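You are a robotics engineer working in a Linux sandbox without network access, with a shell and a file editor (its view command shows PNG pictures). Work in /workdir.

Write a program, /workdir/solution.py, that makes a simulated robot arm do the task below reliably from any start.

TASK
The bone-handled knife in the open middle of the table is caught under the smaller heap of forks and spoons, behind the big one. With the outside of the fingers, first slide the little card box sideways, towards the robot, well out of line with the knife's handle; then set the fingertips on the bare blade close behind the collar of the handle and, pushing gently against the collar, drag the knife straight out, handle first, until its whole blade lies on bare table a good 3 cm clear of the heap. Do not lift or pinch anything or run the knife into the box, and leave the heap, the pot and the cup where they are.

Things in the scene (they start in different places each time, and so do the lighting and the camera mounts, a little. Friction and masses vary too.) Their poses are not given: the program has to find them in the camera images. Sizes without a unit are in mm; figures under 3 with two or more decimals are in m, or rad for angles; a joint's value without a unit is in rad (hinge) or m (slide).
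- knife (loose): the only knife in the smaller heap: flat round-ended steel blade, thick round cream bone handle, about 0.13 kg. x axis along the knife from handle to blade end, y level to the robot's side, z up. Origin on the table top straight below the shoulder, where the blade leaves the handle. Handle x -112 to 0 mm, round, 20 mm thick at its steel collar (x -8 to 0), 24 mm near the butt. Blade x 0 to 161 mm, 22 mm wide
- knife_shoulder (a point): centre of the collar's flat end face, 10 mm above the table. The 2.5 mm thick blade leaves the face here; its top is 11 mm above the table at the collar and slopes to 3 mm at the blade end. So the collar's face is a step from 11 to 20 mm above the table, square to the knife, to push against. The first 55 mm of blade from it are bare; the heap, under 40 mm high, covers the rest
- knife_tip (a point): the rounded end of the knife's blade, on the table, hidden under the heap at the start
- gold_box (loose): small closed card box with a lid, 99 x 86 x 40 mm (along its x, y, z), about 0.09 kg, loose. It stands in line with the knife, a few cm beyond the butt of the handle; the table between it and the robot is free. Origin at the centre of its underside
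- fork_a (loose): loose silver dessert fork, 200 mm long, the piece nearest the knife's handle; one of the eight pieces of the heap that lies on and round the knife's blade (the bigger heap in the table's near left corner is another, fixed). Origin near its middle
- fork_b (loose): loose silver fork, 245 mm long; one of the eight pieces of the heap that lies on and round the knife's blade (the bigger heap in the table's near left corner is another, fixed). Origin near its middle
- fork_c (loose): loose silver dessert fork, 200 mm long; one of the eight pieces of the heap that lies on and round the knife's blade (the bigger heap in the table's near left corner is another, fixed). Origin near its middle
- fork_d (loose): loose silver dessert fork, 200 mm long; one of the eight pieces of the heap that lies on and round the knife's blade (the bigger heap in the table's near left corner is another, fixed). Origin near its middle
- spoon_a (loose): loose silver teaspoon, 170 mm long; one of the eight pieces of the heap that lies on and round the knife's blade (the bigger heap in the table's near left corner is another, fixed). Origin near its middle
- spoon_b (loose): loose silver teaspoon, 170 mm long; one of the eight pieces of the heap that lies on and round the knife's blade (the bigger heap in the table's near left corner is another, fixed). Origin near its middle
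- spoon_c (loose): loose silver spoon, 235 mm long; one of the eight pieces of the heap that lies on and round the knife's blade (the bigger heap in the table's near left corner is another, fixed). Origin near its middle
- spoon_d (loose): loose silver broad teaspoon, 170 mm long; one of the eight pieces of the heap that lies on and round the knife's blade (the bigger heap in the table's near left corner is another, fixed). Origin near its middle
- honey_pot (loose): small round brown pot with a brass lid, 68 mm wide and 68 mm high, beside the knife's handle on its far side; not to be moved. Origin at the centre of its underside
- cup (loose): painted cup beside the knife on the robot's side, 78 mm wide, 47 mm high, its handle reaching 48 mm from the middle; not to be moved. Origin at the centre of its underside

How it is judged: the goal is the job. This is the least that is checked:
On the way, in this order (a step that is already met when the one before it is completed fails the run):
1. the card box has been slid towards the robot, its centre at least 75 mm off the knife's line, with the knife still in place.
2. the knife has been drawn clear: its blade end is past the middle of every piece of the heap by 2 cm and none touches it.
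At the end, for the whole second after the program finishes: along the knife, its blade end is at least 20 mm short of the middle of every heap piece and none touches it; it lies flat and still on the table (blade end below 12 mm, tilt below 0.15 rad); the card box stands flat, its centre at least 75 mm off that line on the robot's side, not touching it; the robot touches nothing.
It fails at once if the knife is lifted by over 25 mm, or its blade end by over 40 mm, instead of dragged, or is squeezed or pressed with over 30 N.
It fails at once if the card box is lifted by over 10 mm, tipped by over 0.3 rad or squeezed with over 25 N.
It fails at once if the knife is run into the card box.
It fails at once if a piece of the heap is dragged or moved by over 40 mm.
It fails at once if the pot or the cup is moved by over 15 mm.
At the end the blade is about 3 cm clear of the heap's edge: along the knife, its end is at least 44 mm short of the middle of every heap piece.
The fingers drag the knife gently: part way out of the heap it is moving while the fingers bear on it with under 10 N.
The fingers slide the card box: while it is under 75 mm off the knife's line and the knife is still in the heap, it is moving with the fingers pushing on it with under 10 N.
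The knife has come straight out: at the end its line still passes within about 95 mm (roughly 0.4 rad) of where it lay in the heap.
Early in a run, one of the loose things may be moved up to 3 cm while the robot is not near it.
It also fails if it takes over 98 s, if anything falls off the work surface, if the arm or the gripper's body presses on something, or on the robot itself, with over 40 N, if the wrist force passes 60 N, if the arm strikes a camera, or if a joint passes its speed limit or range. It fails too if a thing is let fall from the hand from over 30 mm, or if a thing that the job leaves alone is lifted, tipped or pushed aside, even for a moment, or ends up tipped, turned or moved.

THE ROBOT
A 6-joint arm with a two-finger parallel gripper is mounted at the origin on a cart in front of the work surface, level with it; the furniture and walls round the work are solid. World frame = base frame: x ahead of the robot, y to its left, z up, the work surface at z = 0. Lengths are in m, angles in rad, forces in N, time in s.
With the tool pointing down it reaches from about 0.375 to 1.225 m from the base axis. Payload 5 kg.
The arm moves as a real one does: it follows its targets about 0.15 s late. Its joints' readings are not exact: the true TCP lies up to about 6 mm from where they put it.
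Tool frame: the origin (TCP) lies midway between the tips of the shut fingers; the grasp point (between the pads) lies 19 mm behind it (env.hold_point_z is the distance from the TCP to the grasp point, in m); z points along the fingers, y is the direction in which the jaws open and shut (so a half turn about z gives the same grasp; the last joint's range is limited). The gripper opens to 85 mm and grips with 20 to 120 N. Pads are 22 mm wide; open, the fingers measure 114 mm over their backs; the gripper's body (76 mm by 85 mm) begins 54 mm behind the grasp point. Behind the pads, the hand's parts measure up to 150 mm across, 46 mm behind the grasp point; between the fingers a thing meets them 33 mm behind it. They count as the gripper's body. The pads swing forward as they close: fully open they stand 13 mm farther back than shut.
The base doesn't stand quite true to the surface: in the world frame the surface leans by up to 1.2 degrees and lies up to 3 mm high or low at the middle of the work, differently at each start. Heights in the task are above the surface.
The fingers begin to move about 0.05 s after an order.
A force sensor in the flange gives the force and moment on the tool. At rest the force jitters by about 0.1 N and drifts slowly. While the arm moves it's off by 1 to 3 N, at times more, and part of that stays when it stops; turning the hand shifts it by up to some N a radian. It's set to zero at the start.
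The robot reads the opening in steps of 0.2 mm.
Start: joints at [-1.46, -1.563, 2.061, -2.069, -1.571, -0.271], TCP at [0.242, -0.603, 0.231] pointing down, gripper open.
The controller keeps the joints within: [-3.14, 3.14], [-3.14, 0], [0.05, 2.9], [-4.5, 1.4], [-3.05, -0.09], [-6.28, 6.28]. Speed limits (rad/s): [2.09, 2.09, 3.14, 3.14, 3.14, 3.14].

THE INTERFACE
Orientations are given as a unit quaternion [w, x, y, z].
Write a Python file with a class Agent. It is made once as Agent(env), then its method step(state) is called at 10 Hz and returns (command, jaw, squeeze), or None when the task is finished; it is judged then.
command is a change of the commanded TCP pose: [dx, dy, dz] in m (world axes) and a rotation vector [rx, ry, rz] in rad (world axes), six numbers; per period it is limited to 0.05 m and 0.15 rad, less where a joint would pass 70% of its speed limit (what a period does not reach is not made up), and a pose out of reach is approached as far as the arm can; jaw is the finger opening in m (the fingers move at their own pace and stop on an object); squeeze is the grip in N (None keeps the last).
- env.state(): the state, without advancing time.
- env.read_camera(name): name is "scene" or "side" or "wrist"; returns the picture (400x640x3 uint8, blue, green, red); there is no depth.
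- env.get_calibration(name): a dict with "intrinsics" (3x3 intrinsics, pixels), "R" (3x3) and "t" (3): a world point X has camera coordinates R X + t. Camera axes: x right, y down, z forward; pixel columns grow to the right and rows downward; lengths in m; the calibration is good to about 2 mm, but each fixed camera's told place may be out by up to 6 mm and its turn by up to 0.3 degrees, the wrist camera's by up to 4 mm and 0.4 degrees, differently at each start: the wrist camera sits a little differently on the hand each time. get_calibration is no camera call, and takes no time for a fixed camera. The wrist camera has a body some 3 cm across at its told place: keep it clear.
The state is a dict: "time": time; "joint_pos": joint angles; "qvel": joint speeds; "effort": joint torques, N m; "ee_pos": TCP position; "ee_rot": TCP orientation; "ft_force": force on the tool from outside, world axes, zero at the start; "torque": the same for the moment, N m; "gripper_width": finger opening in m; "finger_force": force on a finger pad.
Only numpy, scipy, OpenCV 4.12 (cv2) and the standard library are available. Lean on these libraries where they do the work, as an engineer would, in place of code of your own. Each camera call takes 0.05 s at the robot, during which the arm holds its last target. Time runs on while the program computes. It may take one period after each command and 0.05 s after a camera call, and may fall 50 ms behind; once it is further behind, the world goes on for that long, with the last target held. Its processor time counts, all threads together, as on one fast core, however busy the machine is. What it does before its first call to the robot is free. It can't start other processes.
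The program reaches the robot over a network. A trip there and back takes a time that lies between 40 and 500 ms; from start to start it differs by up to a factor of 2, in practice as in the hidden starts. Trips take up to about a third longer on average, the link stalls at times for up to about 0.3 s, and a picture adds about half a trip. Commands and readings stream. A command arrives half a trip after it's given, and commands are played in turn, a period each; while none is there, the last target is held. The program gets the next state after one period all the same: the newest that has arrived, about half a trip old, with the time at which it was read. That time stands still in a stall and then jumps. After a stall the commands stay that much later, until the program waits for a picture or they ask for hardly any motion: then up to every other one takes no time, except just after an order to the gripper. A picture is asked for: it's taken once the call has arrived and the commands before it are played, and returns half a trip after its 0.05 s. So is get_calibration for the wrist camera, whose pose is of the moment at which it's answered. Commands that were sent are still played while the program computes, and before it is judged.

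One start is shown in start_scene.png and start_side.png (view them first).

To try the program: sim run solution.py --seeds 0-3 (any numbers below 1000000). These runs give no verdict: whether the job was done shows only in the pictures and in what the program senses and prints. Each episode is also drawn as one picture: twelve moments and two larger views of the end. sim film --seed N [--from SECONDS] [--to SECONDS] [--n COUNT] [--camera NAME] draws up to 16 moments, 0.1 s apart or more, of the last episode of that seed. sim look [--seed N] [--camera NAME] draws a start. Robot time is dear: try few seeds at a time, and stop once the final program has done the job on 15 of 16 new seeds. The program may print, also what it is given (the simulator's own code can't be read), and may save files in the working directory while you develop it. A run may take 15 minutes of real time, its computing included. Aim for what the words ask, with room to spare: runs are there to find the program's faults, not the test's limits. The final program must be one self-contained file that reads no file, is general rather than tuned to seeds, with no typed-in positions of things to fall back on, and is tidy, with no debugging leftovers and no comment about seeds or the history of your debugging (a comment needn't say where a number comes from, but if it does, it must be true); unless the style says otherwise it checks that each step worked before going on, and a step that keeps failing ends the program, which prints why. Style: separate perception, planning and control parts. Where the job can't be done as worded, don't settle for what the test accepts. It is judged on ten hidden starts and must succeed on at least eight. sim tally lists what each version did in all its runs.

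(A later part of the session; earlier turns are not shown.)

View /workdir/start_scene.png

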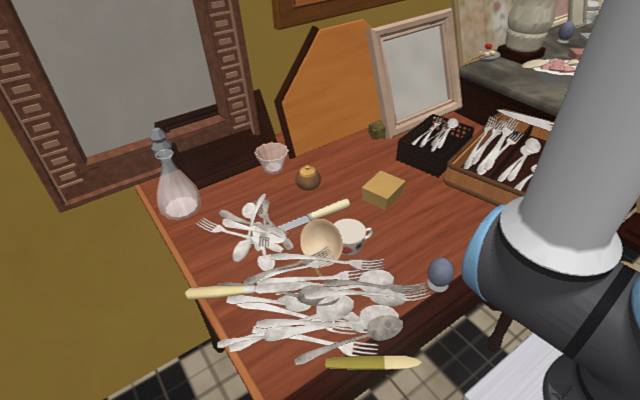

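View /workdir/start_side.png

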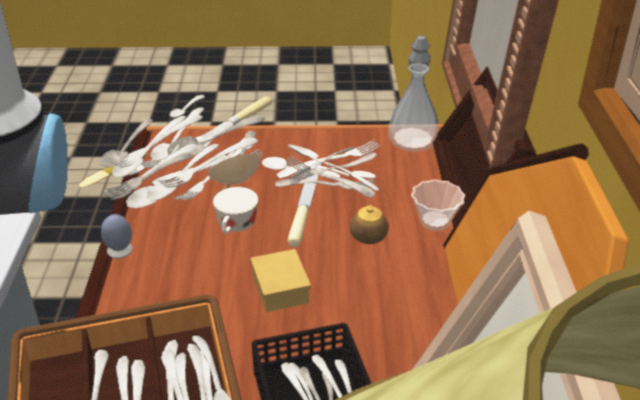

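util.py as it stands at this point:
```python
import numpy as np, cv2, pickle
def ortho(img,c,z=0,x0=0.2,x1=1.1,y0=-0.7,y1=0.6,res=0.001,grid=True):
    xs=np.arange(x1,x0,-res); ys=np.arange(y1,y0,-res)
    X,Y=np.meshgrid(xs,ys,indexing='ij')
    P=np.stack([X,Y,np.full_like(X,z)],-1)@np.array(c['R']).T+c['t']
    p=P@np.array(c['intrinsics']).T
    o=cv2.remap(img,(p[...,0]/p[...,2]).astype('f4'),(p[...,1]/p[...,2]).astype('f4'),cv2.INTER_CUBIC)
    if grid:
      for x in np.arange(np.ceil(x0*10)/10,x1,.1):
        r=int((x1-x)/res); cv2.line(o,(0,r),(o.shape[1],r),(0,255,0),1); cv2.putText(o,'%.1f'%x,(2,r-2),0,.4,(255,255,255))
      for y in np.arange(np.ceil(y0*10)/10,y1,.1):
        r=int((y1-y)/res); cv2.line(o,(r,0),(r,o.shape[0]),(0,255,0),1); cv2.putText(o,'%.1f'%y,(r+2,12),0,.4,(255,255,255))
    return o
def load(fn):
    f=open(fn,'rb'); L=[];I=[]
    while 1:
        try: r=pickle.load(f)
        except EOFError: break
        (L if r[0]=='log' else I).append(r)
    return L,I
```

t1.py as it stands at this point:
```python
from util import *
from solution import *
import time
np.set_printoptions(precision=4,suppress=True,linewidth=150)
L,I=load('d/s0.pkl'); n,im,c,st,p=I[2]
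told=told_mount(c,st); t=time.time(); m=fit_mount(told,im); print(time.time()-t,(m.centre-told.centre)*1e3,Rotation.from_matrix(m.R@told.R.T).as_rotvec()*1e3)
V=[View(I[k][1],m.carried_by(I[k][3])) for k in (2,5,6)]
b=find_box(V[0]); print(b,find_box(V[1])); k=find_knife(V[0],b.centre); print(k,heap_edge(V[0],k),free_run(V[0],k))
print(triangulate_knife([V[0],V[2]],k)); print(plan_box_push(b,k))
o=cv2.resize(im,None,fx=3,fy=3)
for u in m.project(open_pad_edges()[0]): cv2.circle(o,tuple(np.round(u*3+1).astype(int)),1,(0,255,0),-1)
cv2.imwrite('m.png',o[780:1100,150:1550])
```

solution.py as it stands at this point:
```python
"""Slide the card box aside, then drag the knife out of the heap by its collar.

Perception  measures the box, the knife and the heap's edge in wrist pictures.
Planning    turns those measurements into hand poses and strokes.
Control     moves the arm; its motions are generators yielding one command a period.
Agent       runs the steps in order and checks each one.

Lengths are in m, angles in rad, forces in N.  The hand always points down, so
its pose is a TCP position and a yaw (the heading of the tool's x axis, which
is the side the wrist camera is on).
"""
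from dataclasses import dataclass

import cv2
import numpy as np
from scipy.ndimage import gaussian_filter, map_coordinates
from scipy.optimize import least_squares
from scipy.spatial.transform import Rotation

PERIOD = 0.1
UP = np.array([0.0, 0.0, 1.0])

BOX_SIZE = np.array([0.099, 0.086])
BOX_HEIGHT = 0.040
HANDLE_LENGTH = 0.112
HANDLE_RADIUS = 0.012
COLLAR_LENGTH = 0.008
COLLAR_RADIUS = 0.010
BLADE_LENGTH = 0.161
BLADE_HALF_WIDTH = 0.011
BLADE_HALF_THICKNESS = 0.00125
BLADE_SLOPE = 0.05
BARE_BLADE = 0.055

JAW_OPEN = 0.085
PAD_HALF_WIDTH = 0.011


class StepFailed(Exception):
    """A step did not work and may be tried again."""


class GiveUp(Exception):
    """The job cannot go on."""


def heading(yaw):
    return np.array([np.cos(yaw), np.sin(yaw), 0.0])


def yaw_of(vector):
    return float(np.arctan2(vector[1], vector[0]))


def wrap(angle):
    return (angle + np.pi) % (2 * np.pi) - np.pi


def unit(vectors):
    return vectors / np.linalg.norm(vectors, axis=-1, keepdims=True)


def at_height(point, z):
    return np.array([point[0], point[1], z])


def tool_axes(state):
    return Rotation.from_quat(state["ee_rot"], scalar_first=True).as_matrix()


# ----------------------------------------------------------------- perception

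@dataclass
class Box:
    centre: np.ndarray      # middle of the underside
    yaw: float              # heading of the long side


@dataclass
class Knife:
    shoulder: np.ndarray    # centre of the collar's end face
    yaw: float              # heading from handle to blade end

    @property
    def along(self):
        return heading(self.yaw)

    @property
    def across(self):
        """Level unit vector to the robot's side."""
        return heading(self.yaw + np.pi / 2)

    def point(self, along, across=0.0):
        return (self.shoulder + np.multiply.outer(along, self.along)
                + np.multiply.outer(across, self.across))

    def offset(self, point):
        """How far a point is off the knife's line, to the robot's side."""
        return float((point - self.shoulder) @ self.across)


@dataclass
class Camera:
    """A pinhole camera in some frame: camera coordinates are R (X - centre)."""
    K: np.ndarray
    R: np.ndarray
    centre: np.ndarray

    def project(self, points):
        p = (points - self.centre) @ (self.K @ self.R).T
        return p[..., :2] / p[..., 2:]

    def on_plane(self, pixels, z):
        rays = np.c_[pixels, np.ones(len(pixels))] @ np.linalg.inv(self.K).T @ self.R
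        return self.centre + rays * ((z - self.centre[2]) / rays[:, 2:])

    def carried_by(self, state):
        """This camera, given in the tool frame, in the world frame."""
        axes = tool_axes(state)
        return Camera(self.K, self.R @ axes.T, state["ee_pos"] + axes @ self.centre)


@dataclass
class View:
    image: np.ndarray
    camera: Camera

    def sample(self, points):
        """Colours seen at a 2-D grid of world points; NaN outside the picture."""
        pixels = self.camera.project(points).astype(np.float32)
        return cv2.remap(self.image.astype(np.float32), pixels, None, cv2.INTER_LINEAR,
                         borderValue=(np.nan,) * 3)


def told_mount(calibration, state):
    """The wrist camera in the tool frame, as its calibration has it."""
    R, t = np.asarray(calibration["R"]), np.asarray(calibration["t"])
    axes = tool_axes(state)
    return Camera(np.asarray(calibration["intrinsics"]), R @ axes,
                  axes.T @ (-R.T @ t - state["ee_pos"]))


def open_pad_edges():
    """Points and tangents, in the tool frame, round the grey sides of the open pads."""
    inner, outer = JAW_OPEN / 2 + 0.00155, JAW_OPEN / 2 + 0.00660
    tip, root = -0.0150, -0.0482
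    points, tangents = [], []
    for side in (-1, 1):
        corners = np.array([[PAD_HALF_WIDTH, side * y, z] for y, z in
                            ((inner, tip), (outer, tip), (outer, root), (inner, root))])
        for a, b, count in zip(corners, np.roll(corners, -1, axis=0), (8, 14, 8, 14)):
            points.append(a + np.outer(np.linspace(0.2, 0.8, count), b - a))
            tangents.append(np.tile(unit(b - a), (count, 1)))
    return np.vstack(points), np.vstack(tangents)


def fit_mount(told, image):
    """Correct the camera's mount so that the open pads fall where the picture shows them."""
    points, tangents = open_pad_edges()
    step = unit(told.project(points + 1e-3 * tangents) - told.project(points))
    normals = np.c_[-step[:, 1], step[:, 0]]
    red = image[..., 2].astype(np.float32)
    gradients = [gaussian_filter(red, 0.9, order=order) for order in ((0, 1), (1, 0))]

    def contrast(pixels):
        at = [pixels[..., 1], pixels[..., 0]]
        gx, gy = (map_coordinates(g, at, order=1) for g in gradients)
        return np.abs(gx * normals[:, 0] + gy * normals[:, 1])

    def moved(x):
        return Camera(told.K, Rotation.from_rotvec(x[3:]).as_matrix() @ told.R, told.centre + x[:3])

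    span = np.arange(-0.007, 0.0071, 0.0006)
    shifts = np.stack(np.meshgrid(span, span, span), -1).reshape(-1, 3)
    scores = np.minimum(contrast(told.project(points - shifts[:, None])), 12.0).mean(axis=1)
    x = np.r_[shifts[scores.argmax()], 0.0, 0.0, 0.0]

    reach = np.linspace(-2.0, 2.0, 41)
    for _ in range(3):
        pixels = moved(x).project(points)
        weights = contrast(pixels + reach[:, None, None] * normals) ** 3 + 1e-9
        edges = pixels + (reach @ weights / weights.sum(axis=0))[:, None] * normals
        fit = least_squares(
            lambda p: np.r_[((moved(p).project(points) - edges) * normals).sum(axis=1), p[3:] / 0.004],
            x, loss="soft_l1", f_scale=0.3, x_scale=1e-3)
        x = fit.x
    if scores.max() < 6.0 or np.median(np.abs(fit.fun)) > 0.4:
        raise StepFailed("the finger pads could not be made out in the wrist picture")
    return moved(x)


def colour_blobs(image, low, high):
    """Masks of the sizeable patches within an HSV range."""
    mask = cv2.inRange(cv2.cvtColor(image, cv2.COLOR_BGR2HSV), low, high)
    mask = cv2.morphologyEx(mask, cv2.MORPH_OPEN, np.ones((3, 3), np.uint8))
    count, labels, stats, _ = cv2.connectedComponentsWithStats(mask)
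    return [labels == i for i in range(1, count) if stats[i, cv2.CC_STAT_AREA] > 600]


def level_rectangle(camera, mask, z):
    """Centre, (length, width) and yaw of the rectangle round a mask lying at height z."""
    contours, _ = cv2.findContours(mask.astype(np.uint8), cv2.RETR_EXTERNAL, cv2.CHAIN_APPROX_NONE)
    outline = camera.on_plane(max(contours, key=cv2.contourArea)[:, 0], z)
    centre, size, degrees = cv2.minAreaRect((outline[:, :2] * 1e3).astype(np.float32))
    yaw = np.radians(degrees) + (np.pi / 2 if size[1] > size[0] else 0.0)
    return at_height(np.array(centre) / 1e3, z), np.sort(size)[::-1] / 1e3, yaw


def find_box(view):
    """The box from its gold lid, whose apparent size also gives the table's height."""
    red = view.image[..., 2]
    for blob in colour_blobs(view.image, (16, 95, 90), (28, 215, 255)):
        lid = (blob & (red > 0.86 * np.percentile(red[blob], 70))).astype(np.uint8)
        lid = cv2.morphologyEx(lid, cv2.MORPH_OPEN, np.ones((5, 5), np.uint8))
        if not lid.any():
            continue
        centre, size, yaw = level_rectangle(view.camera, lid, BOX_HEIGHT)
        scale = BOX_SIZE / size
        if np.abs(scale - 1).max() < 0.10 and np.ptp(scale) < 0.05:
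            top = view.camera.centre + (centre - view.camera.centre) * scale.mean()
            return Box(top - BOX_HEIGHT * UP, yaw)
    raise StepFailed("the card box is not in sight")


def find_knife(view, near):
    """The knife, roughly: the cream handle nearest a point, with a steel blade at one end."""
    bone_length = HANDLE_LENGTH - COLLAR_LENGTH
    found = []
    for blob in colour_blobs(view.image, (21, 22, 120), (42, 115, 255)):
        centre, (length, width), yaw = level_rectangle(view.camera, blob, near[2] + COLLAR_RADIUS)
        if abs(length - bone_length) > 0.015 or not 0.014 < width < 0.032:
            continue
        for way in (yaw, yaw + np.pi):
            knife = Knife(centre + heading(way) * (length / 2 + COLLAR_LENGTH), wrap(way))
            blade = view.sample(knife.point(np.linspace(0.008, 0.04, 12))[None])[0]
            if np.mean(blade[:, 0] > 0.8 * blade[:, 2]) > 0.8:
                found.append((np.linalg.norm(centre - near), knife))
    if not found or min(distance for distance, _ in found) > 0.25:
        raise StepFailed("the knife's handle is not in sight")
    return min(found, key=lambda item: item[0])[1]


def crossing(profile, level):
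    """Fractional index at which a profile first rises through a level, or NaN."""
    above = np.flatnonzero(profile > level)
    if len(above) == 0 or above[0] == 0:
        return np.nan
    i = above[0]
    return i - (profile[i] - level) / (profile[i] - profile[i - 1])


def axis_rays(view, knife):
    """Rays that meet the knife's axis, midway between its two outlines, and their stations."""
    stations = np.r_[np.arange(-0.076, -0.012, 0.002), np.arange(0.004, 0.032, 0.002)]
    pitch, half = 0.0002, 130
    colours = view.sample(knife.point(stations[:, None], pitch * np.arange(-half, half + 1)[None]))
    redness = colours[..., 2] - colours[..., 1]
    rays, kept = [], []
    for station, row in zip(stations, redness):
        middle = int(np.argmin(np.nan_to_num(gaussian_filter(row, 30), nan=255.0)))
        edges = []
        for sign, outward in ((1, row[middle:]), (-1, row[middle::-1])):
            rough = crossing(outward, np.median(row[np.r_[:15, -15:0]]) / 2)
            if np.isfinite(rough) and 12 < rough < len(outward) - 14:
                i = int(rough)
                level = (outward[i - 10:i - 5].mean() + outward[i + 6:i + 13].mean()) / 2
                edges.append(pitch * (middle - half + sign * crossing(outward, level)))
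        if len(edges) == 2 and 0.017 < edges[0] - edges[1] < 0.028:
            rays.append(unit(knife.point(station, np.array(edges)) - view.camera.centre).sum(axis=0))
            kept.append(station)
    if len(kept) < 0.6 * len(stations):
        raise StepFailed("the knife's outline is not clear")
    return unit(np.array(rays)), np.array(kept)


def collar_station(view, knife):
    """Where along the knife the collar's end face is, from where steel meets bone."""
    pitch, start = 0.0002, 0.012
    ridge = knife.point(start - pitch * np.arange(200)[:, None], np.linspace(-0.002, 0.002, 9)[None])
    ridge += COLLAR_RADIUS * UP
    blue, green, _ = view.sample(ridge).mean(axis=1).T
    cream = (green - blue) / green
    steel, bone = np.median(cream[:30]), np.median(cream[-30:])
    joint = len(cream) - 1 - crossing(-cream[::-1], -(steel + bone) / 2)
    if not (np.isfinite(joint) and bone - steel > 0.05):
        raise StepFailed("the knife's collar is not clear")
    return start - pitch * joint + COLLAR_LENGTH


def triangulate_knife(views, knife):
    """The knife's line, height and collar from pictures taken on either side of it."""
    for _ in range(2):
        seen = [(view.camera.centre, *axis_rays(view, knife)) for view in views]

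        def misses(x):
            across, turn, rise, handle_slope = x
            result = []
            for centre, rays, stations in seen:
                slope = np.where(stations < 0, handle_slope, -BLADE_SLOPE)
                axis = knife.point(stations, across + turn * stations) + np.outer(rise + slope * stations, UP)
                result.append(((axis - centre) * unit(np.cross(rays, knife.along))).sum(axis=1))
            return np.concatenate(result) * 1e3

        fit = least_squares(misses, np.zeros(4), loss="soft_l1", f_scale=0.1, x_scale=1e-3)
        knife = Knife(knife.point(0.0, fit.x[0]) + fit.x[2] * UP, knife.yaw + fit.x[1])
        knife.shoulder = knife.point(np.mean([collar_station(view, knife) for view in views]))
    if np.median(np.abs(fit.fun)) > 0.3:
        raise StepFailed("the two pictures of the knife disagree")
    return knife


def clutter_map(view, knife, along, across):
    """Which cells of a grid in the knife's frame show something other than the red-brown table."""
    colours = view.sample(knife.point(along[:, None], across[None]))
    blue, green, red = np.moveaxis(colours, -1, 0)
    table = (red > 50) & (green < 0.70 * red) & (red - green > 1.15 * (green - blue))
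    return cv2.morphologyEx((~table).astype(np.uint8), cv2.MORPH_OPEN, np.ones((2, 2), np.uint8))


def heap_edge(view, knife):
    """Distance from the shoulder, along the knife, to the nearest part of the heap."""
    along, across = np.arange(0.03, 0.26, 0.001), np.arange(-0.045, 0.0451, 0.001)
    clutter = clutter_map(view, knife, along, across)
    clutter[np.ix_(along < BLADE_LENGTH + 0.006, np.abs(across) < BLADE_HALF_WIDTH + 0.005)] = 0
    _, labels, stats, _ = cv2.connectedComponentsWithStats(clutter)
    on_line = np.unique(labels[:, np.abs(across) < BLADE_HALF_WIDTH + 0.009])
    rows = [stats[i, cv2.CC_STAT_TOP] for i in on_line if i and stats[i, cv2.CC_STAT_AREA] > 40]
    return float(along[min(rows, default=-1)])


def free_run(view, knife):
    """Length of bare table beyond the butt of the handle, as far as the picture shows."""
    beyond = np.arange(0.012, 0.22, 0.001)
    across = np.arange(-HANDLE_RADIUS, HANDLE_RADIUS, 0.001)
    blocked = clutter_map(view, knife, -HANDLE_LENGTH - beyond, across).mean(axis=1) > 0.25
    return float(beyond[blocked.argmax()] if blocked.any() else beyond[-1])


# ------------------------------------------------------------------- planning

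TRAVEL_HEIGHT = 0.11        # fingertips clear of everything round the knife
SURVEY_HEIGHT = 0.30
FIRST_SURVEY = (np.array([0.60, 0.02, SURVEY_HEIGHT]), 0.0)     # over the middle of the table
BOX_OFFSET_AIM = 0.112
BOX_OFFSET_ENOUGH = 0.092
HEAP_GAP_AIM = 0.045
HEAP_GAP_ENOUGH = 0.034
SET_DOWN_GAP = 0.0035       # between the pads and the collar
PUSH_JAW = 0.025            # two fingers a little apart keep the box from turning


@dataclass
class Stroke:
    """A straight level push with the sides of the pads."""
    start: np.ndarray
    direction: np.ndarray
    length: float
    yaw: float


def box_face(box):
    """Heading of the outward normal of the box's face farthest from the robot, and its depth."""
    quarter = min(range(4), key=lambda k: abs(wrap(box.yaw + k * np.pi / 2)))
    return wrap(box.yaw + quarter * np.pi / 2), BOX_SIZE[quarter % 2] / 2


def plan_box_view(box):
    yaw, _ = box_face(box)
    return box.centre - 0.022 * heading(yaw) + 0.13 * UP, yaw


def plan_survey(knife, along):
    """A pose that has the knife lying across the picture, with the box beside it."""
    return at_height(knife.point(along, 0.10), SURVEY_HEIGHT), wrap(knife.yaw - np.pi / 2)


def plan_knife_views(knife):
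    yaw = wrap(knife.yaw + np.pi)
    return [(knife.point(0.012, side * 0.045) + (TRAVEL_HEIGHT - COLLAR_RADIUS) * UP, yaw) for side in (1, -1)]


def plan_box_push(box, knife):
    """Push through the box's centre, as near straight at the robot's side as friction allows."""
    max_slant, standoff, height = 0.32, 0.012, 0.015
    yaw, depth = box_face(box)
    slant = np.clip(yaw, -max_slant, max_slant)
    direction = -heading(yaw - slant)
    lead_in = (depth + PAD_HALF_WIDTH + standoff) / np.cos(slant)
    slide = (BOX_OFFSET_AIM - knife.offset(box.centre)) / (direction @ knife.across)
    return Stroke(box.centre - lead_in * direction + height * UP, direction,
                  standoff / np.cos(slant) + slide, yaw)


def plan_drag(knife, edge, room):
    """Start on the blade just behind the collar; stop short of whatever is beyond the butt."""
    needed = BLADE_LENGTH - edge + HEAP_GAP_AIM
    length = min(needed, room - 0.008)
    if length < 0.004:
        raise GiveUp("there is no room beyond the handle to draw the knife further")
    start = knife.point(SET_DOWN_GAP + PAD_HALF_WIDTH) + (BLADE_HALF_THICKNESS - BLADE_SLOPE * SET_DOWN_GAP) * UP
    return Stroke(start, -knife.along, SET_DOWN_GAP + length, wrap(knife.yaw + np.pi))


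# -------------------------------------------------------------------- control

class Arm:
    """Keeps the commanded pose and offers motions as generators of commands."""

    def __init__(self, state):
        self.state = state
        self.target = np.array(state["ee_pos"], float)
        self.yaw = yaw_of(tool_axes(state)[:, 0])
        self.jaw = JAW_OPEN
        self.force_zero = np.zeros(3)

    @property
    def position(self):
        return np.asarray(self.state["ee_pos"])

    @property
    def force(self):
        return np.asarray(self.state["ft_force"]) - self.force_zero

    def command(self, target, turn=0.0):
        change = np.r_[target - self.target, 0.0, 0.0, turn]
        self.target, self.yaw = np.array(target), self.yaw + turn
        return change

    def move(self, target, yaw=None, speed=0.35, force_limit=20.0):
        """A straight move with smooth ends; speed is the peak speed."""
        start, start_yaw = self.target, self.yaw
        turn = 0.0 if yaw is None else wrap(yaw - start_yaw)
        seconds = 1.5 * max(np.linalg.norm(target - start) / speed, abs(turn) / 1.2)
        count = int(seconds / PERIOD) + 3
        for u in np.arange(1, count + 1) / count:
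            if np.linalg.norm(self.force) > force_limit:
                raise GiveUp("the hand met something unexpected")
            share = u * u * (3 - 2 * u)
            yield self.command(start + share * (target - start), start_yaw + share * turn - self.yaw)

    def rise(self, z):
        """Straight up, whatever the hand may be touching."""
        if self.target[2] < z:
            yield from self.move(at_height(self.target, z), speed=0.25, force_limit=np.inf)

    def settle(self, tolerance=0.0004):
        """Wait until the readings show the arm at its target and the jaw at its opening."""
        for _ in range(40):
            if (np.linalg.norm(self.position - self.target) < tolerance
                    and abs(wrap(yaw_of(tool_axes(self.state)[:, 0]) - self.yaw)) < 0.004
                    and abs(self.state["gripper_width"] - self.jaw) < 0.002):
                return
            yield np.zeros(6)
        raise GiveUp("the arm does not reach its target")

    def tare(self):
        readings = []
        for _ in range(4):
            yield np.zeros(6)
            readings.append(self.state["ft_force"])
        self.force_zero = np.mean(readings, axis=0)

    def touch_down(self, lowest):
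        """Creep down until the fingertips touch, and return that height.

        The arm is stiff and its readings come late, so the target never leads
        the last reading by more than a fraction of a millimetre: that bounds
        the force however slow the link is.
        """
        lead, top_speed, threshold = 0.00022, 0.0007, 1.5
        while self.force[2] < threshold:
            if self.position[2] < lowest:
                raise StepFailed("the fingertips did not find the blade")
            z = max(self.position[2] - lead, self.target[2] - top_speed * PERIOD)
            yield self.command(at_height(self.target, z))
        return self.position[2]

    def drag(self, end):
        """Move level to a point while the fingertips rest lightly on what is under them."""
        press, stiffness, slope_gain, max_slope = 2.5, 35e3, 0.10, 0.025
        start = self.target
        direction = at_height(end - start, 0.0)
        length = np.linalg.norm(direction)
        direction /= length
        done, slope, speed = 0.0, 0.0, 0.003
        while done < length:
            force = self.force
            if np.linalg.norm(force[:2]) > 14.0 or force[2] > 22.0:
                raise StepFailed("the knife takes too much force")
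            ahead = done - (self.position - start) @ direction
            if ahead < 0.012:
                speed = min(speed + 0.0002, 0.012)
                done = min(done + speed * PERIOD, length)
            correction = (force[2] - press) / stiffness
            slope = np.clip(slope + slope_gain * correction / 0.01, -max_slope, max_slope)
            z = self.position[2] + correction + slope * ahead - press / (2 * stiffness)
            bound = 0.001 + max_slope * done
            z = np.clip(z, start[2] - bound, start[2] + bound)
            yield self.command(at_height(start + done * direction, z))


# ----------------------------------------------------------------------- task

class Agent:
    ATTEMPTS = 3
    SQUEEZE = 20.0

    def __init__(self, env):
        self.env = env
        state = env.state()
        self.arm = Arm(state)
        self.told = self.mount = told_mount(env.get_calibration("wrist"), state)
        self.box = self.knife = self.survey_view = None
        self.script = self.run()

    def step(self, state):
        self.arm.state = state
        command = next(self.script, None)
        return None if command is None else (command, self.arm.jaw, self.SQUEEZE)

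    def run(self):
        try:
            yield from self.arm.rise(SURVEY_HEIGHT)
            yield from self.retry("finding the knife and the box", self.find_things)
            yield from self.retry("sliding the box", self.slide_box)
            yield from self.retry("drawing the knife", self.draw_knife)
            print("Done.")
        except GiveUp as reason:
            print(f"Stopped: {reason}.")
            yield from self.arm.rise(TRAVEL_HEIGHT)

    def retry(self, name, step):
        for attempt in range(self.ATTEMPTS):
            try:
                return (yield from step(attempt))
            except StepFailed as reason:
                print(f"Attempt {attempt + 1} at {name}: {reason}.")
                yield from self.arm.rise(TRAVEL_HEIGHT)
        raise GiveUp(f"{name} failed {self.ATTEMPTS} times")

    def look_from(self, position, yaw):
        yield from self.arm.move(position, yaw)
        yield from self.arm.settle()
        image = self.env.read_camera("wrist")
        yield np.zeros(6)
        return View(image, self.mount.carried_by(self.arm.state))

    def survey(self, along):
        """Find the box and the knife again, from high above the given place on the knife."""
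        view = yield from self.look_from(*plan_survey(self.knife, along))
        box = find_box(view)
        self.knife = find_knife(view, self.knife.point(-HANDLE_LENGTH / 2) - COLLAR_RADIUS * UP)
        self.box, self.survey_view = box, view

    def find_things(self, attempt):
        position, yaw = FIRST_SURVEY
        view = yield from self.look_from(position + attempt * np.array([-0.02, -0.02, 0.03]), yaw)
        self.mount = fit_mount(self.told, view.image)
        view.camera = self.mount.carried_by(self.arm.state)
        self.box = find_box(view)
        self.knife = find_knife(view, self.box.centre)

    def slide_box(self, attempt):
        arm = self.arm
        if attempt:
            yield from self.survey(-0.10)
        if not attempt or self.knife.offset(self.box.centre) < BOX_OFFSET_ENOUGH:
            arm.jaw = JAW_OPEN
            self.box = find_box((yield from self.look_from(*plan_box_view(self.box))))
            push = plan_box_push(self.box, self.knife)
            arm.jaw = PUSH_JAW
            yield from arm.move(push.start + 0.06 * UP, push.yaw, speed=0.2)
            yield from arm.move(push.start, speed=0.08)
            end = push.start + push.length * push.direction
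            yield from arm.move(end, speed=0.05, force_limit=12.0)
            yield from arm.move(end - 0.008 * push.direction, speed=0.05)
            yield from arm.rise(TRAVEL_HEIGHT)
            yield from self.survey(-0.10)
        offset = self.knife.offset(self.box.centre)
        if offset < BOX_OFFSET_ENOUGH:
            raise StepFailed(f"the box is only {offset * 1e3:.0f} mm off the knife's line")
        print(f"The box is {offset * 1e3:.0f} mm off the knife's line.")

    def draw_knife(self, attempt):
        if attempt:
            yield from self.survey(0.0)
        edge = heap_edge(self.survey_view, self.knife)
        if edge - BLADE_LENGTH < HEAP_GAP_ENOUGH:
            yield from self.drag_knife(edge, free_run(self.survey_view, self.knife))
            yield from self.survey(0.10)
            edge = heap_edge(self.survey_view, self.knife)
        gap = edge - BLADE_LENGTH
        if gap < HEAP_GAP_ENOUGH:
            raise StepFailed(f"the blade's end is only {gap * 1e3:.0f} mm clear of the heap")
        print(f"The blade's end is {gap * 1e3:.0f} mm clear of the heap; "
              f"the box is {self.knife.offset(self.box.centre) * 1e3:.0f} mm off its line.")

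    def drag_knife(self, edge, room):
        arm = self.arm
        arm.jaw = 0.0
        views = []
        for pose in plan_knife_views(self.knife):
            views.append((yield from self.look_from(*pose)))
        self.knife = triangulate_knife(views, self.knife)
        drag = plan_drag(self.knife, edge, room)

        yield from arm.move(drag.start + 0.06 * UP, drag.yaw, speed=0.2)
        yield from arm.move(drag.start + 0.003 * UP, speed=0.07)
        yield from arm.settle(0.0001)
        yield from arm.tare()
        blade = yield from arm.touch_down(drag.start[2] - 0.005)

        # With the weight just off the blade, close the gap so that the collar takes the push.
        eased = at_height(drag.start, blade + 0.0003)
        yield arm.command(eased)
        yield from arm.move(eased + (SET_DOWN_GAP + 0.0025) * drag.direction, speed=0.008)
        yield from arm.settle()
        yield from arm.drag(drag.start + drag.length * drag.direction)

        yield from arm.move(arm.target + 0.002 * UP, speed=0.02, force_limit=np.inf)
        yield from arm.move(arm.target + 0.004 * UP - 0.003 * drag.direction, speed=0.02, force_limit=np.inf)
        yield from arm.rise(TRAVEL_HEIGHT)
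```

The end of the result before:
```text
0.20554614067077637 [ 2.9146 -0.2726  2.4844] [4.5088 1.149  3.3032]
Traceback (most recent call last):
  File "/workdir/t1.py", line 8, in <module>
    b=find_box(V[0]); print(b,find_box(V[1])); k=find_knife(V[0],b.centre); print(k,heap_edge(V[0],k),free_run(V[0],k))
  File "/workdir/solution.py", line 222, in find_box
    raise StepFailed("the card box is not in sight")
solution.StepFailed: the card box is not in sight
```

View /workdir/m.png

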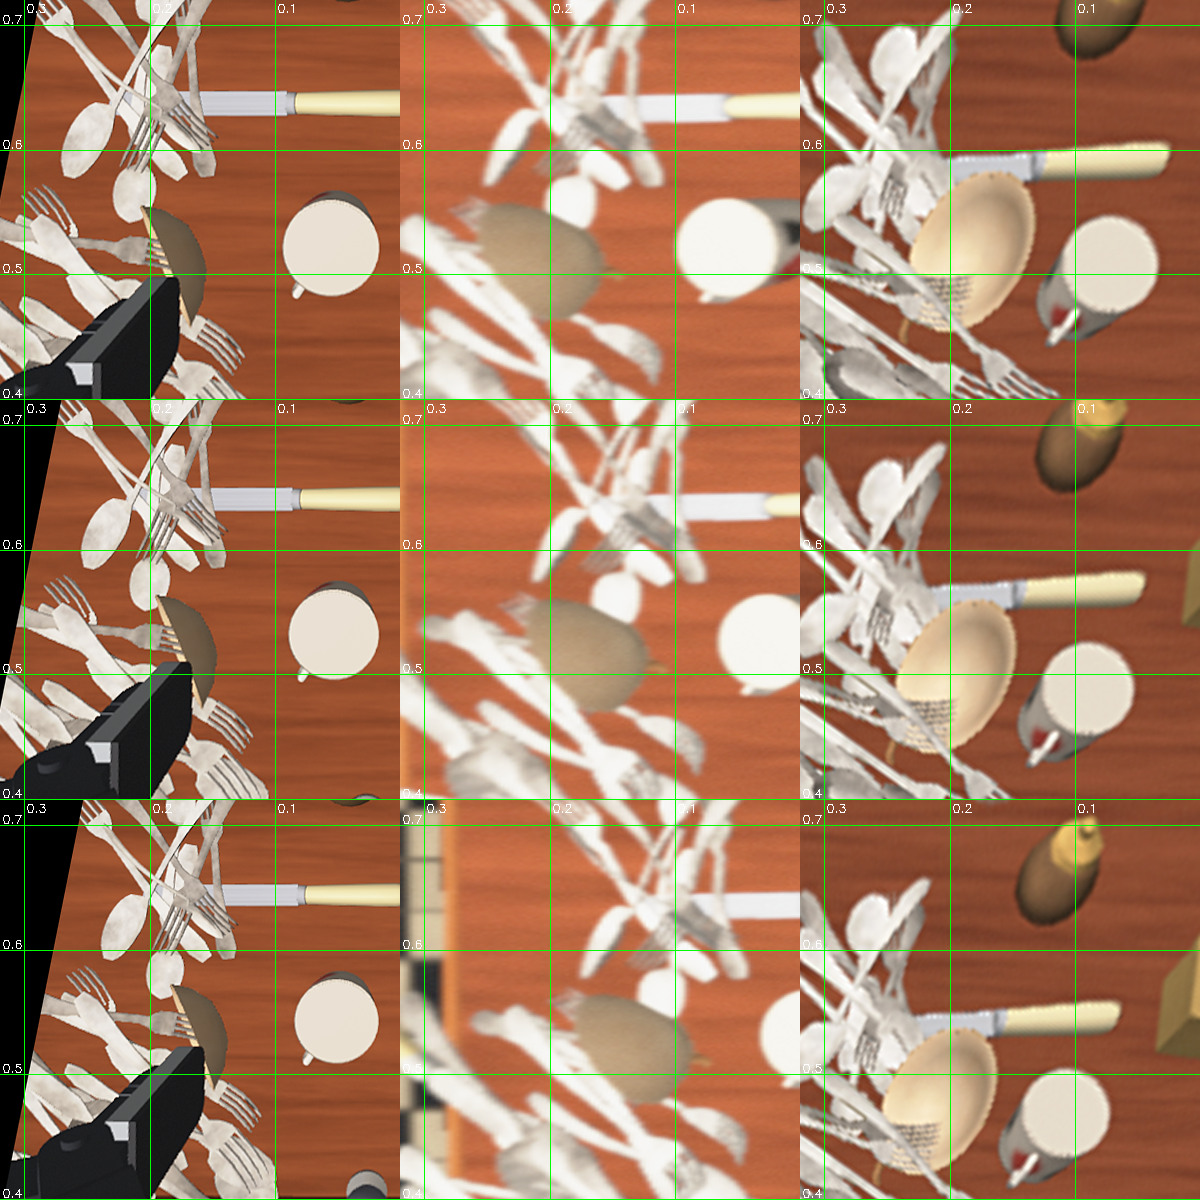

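```bash
cd /workdir; cat > t2.py <<'E'
exec(open('t1.py').read().split('b=find_box')[0])
for view in V[:2]:
  red=view.image[...,2]
  for blob in colour_blobs(view.image, (16, 95, 90), (28, 215, 255)):
    lid = (blob & (red > 0.86 * np.percentile(red[blob], 70))).astype(np.uint8)
    print(blob.sum(),lid.sum(),level_rectangle(view.camera, lid, BOX_HEIGHT))
  for blob in colour_blobs(view.image, (21, 22, 120), (42, 115, 255)): print('k',level_rectangle(view.camera, blob, .01))
E
python3 t2.py
```

```text
0.18735218048095703 [ 2.9146 -0.2726  2.4844] [4.5088 1.149  3.3032]
923 717 (array([0.7452, 0.047 , 0.04  ]), array([0.0394, 0.0156]), np.float64(1.5731435927670572))
8435 7853 (array([ 0.645 , -0.1103,  0.04  ]), array([0.0875, 0.0734]), np.float64(1.436593114721133))
k (array([0.6336, 0.0393, 0.01  ]), array([0.1032, 0.0206]), np.float64(1.573839033073096))
13468 13432 (array([ 0.6461, -0.112 ,  0.04  ]), array([0.0874, 0.073 ]), np.float64(1.4370846011003071))
k (array([0.6345, 0.0406, 0.01  ]), array([0.1042, 0.0215]), np.float64(1.5739145056019725))
```

```bash
cd /workdir; python3 - <<'E'
s=open('solution.py').read()
s=s.replace("BOX_SIZE = np.array([0.099, 0.086])","LID_SIZE = np.array([0.0885, 0.0740])     # as measured in wrist pictures").replace("BOX_SIZE","LID_SIZE")
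s=s.replace("0.32, 0.012, 0.015","0.32, 0.016, 0.016")
open('solution.py','w').write(s)
E
python3 t1.py
```

View /workdir/m.png

```text
0.2135164737701416 [ 2.9146 -0.2726  2.4844] [4.5088 1.149  3.3032]
Box(centre=array([ 0.6445, -0.1117, -0.0043]), yaw=np.float64(1.4374928636954163)) Box(centre=array([ 0.6454, -0.1123, -0.0039]), yaw=np.float64(1.4370846011003071))
Knife(shoulder=array([0.6329, 0.0996, 0.0057]), yaw=np.float64(1.5738389110982371)) 0.06400000000000003 0.05300000000000003
Knife(shoulder=array([0.6322, 0.0996, 0.0013]), yaw=np.float64(1.5853694405960894))
Stroke(start=array([ 0.7091, -0.1117,  0.0117]), direction=array([-1., -0., -0.]), length=np.float64(0.13913727678994717), yaw=np.float64(-0.13330346309948027))
```

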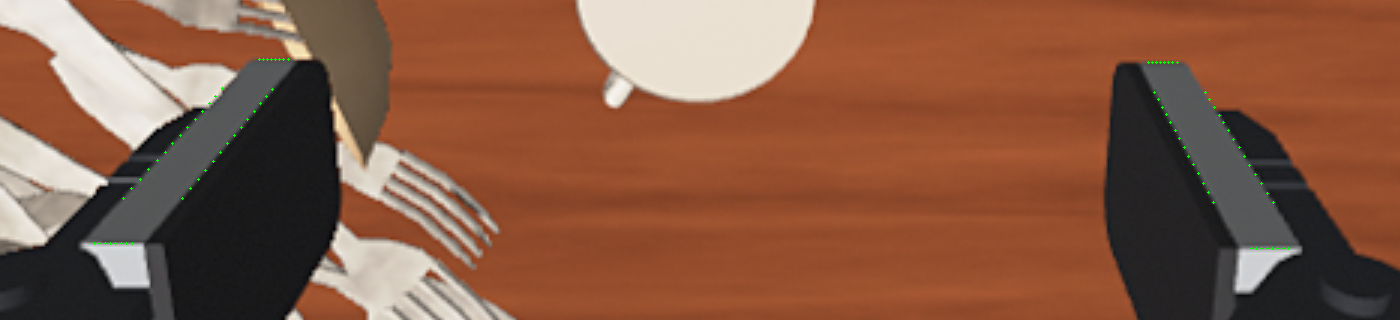

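```bash
cd /workdir; sh mkdev.sh; sed -i 's/drag.start + 0.003 \* UP/drag.start + 0.005 * UP/' dev.py; sim run dev.py --seeds 2
cat > plot.py <<'E'
import sys,glob
from util import *
np.set_printoptions(precision=2,suppress=True,linewidth=150)
def strip(fn):
    L,I=load(fn); o=np.full((260,1280,3),255,np.uint8)
    t=np.array([l[1]['time'] for l in L]); F=np.array([l[1]['ft_force']-l[4] for l in L]); Z=np.array([l[1]['ee_pos'][2] for l in L])
    ph=np.array([l[3] for l in L]); z0=Z[ph=='drag'][0] if (ph=='drag').any() else 0
    X=t/90*1280
    for f in range(-5,25,5): cv2.line(o,(0,200-f*8),(1280,200-f*8),(200,200,200)); cv2.putText(o,str(f),(0,200-f*8),0,.4,(0,0,0))
    for s in range(0,90,10): cv2.putText(o,str(s),(int(s/90*1280),255),0,.4,(0,0,0))
    for y,c in ((F[:,2]*8,(0,0,255)),(np.linalg.norm(F[:,:2],axis=1)*8,(255,0,0)),(np.clip((Z-z0)*1e3,-9,9)*20,(0,150,0))):
        cv2.polylines(o,[np.c_[X,200-y].astype(np.int32)],False,c)
    return o,I
if __name__=='__main__':
    fs=sorted(glob.glob('d/r*.pkl'))[-int(sys.argv[1]):]
    if len(fs)==1:
        o,I=strip(fs[0]); W=[i[1] for i in I]; W+=[W[0]*0]*(len(W)%2)
        cv2.imwrite('m.png',np.vstack([np.hstack(W[i:i+2]) for i in range(0,len(W),2)]+[o]))
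    else:
        rows=[]
        for f in fs:
            o,I=strip(f); rows.append(np.hstack([o,cv2.resize(I[-1][1],(416,260),interpolation=cv2.INTER_AREA)]))
        cv2.imwrite('m.png',np.vstack(rows))
E
python3 plot.py 1
```

View /workdir/m.png

```text
seed 2: stopped at 98.01 s: out of time (98.01 s, 0.1 s of it while the program computed)
  peaks (forces smoothed over 0.04 s; joint_speed as a share of its limit): {'wrist_N': 3.02, 'joint_speed': 0.38}
  printed:
    d/r1799223887975745275.pkl
    mount [ 2.95 -0.19  2.51] [5.  1.6 2.9] box [ 644.3 -111.8   -4.2] -0.13
    t 20.0 box [ 520.2 -111.5   -4.4] -0.13 knife [633.7  99.8   5.8] 1.575 was [633.2  99.6   5.8] 1.573 edge 0.030 room 0.212
    The box is 114 mm off the knife's line.
    touch_down t 29.5-42.3 touch-expected 1.53 mm
    drag t 44.3-60.5 
    Attempt 1 at drawing the knife: the card box is not in sight.
    t 68.4 box [ 519.7 -111.1   -5.2] -0.13 knife [633.2 -78.7   7. ] 1.584 was [634.3 100.    7. ] 1.582 edge 0.030 room 0.017
    touch_down t 77.7-89.5 touch-expected 1.69 mm
    drag t 91.5-93.0 
seed 2 drawn, picture: /workdir/pics/film_5_2.png
1 run
```

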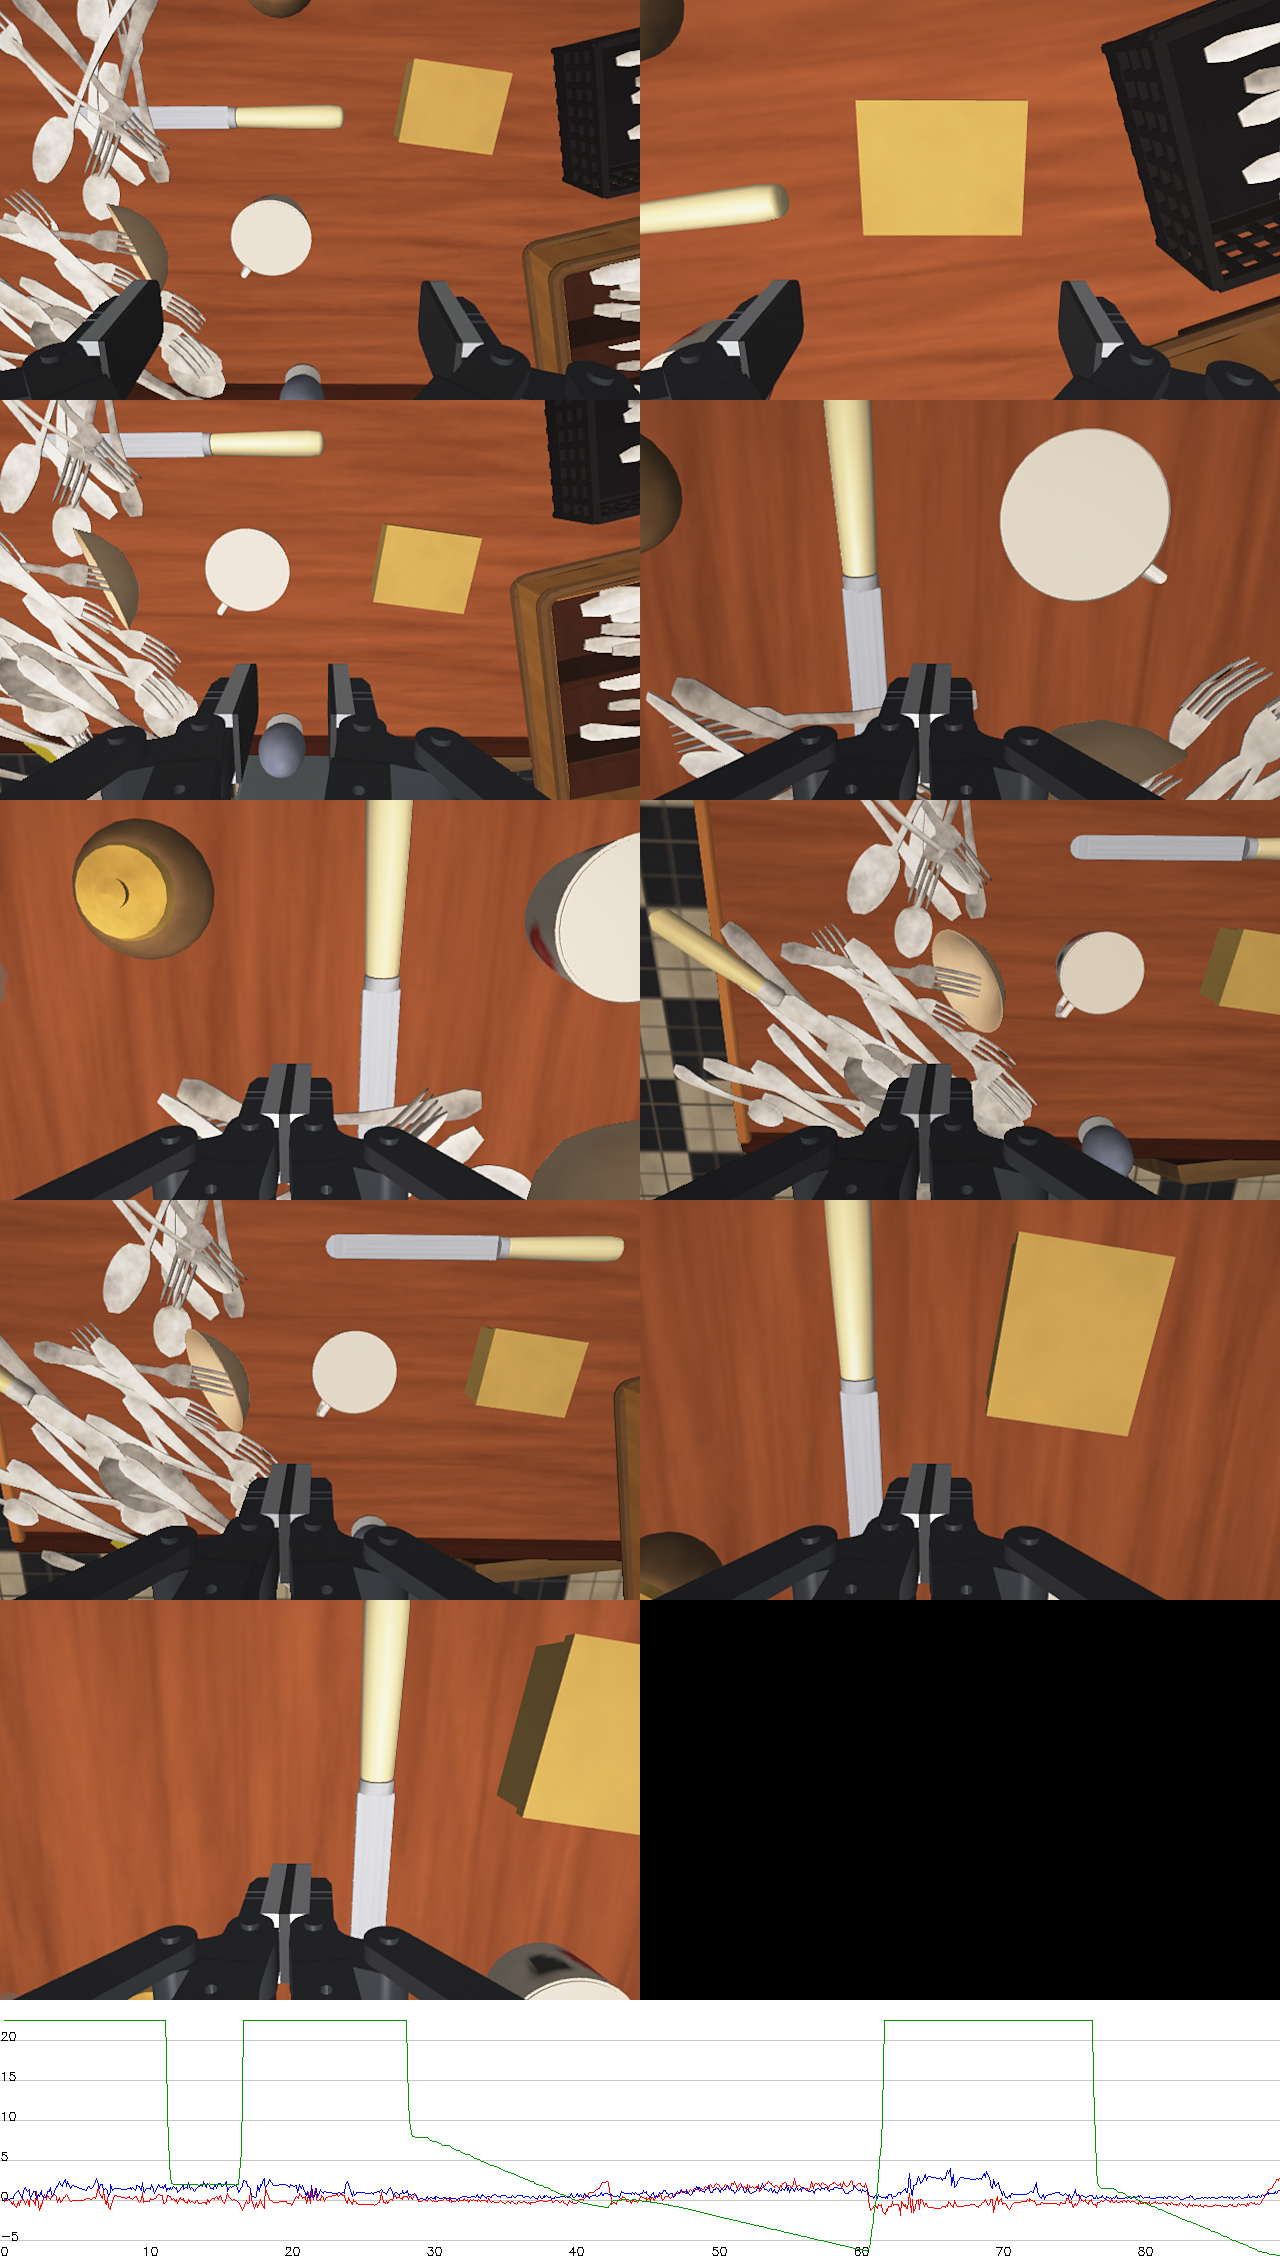

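```bash
cd /workdir; python3 -c "
from util import *
import glob
np.set_printoptions(precision=2,suppress=True,linewidth=150)
L,I=load(sorted(glob.glob('d/r*'))[-1])
for i,(_,st,p,ph,f0) in enumerate(L):
  t=st['time']
  if (38<t<62 or 86<t<94) and i%4==0: print('%.2f'%t,ph,st['ee_pos']*1e3,(st['ee_pos']-p)*1e3,st['ft_force']-f0)
"; sim film --seed 2 --from 40 --to 61 --n 6 --camera wrist
```

```text
38.31 touch_down [634.1  114.46  10.58] [-0.   -0.    0.22] [-0.06 -0.33 -0.21]
38.77 touch_down [634.1  114.46  10.43] [-0.   -0.    0.22] [-0.12 -0.    0.05]
39.14 touch_down [634.1  114.46  10.33] [ 0.   -0.    0.22] [-0.29 -0.01 -0.11]
39.54 touch_down [634.1  114.46  10.19] [-0.   -0.    0.22] [-0.43 -0.17 -0.08]
39.92 touch_down [634.1  114.46  10.11] [-0.   -0.    0.22] [-0.2  -0.26 -0.65]
40.34 touch_down [634.1  114.46   9.96] [-0.   -0.    0.22] [-0.2  -0.24 -0.45]
40.72 touch_down [634.11 114.46   9.87] [ 0.01 -0.    0.22] [-0.26 -0.37  0.02]
41.10 touch_down [634.14 114.46   9.77] [ 0.05 -0.01  0.22] [-0.8  -0.34  0.23]
41.55 touch_down [634.18 114.46   9.69] [ 0.08 -0.01  0.22] [-0.11 -0.47  1.  ]
41.97 touch_down [634.22 114.45   9.64] [ 0.12 -0.01  0.22] [-0.48 -0.06  1.25]
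42.36  [634.24 114.45   9.6 ] [ 0.14  0.08 -0.31] [-0.61 -0.05  2.15]
42.75  [634.26 114.45   9.56] [ 0.14  1.74 -0.34] [-0.68  0.15  2.19]
43.12  [634.11 114.29   9.9 ] [-0.03  4.07 -0.01] [-0.43 -0.01 -0.31]
43.54  [634.14 112.43   9.92] [-0.03  3.88  0.02] [-0.16  0.29  0.12]
43.97  [634.18 109.89   9.94] [0.02 1.42 0.03] [0.19 0.74 0.16]
44.38 drag [634.19 108.55   9.93] [0.02 0.74 0.12] [ 0.03  0.66 -0.39]
44.74 drag [634.19 108.51   9.93] [-0.    2.26  0.12] [-0.33  0.81 -0.07]
45.14 drag [634.23 107.7    9.88] [0.02 3.33 0.12] [-0.22  0.78  0.28]
45.49 drag [634.24 106.32   9.86] [0.   4.15 0.15] [-0.19  0.83 -0.1 ]
45.93 drag [634.27 104.23   9.81] [0.   4.59 0.15] [-0.28  0.92  0.23]
46.38 drag [634.3  101.76   9.76] [0.01 4.96 0.16] [-0.04  0.95  0.39]
46.77 drag [634.34  99.18   9.72] [0.01 5.54 0.18] [-0.38  1.11  0.43]
47.13 drag [634.38  96.6    9.67] [0.01 6.44 0.21] [-0.35  0.74  0.18]
47.58 drag [634.42  93.11   9.61] [0.01 6.75 0.21] [-0.41  0.76  0.93]
47.98 drag [634.47  89.76   9.54] [0.02 7.52 0.24] [0.04 1.07 0.88]
48.29 drag [634.51  86.91   9.5 ] [0.   9.1  0.28] [0.21 1.28 0.83]
48.75 drag [634.58  82.22   9.41] [0.02 9.15 0.27] [0.13 1.2  1.14]
49.10 drag [634.64  78.35   9.35] [ 0.02 10.08  0.29] [-0.55  1.46  1.45]
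49.52 drag [634.7   73.44   9.28] [0.03 9.97 0.29] [0.14 0.95 1.38]
49.97 drag [634.77  68.04   9.19] [0.05 9.37 0.26] [-0.03  0.95  1.97]
50.38 drag [634.82  63.04   9.12] [0.05 9.17 0.25] [-0.3   1.47  2.06]
50.76 drag [634.88  58.54   9.06] [0.05 9.47 0.27] [0.04 1.39 1.42]
51.15 drag [634.92  53.84   9.  ] [0.04 9.57 0.27] [-0.2   1.8   1.75]
51.57 drag [634.99  48.83   8.93] [0.05 9.37 0.26] [0.21 1.2  1.95]
51.94 drag [635.03  44.33   8.87] [0.05 9.66 0.27] [-0.34  1.11  1.84]
52.36 drag [635.08  39.33   8.8 ] [0.04 9.46 0.26] [-0.13  0.87  1.73]
52.70 drag [635.13  35.23   8.74] [ 0.04 10.16  0.28] [-0.44  0.79  1.81]
53.16 drag [635.19  29.73   8.66] [0.05 9.46 0.27] [-0.26  1.17  1.69]
53.58 drag [635.25  24.73   8.59] [0.05 9.26 0.27] [-0.35  1.6   1.31]
53.95 drag [635.3   20.23   8.53] [0.05 9.56 0.26] [-0.22  1.16  2.02]
54.34 drag [635.36  15.53   8.46] [0.05 9.66 0.27] [-0.24  0.89  1.81]
54.77 drag [635.4   10.33   8.4 ] [0.04 9.26 0.27] [-0.95  1.13  1.43]
55.15 drag [635.46   5.83   8.33] [0.05 9.56 0.25] [-0.87  0.79  2.21]
55.53 drag [635.51   1.23   8.27] [0.04 9.76 0.27] [0.11 0.97 1.8 ]
55.86 drag [635.55  -2.67   8.22] [ 0.03 10.66  0.26] [-0.09  1.04  2.75]
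56.36 drag [635.62  -8.55   8.13] [0.04 9.58 0.27] [-0.02  1.06  1.53]
56.77 drag [635.66 -13.37   8.08] [0.03 9.55 0.27] [-0.29  1.16  1.44]
57.18 drag [635.73 -18.37   7.99] [0.05 9.35 0.27] [-0.47  1.02  1.46]
57.57 drag [635.78 -22.98   7.93] [0.05 9.55 0.26] [-0.33  1.45  2.03]
57.97 drag [635.83 -27.78   7.87] [0.04 9.55 0.26] [-0.8   1.03  1.96]
58.32 drag [635.88 -31.97   7.81] [ 0.04 10.15  0.28] [-0.62  0.8   1.63]
58.70 drag [635.92 -36.57   7.75] [ 0.02 10.35  0.28] [-0.08  1.55  2.13]
59.17 drag [635.99 -42.28   7.67] [0.04 9.45 0.27] [-0.39  1.52  1.46]
59.51 drag [636.03 -46.28   7.61] [ 0.03 10.25  0.29] [-0.38  0.76  1.67]
59.93 drag [636.09 -51.38   7.54] [0.04 9.94 0.26] [-0.08  1.14  2.29]
60.38 drag [636.15 -56.78   7.46] [0.06 8.25 0.25] [-0.57  1.08  2.1 ]
60.77  [636.2  -61.38   7.4 ] [ 0.1   3.64 -1.81] [-0.07  1.08  1.6 ]
61.18  [636.08 -64.91   7.77] [ 0.01 -2.11 -4.4 ] [-0.41 -0.11 -1.31]
61.58  [636.08 -64.61   9.71] [  0.02  -2.58 -18.63] [-0.43 -0.27 -0.59]
61.96  [636.08 -62.41  12.72] [  0.02  -0.38 -82.15] [-0.27 -0.   -0.51]
86.02 touch_down [636.17 -60.89   8.13] [-0.   -0.    0.22] [ 0.2   0.22 -0.86]
86.52 touch_down [636.17 -60.89   7.98] [-0.    0.    0.22] [-0.04  0.38 -0.56]
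86.86 touch_down [636.17 -60.89   7.9 ] [-0.   -0.    0.22] [ 0.2   0.25 -0.78]
87.31 touch_down [636.17 -60.89   7.74] [-0.   -0.    0.22] [ 0.    0.13 -0.56]
87.71 touch_down [636.17 -60.89   7.65] [-0.   -0.    0.22] [-0.19  0.32 -0.5 ]
88.03 touch_down [636.17 -60.89   7.53] [-0.   -0.    0.22] [ 0.01  0.43 -0.48]
88.52 touch_down [636.17 -60.89   7.38] [-0.   -0.    0.22] [-0.09  0.52 -0.55]
88.90 touch_down [636.2  -60.89   7.31] [ 0.03 -0.01  0.22] [0.21 0.39 0.26]
89.19 touch_down [636.25 -60.91   7.24] [ 0.07 -0.02  0.22] [-0.35  0.9   1.15]
89.65  [636.28 -60.91   7.19] [ 0.11  0.31 -0.32] [-0.52  0.99  2.22]
90.12  [636.27 -60.91   7.26] [ 0.09  2.34 -0.25] [-0.07  0.76  0.72]
90.50  [636.17 -61.56   7.51] [-0.01  4.14 -0.  ] [ 0.21  0.6  -0.03]
90.88  [636.18 -63.61   7.51] [-0.01  3.28 -0.  ] [-0.03  0.74  0.  ]
91.26  [636.18 -65.77   7.51] [-0.01  1.11 -0.  ] [0.07 1.   0.15]
91.72 drag [636.17 -66.84   7.5 ] [-0.01  1.07  0.11] [-0.23  0.87 -0.18]
92.08 drag [636.17 -66.87   7.49] [-0.01  2.67  0.12] [-0.05  1.01 -0.12]
92.44 drag [636.22 -67.91   7.42] [0.03 3.6  0.12] [0.24 1.13 0.46]
92.85 drag [636.22 -69.59   7.39] [0.03 3.8  0.11] [0.4  1.28 0.95]
93.31  [636.24 -71.88   7.35] [ 0.05  1.51 -1.93] [0.37 1.08 0.56]
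93.69  [636.17 -73.31   7.52] [-0.02 -2.14 -4.72] [-0.14  0.89 -0.85]
picture: /workdir/pics/part_0_2.png
```

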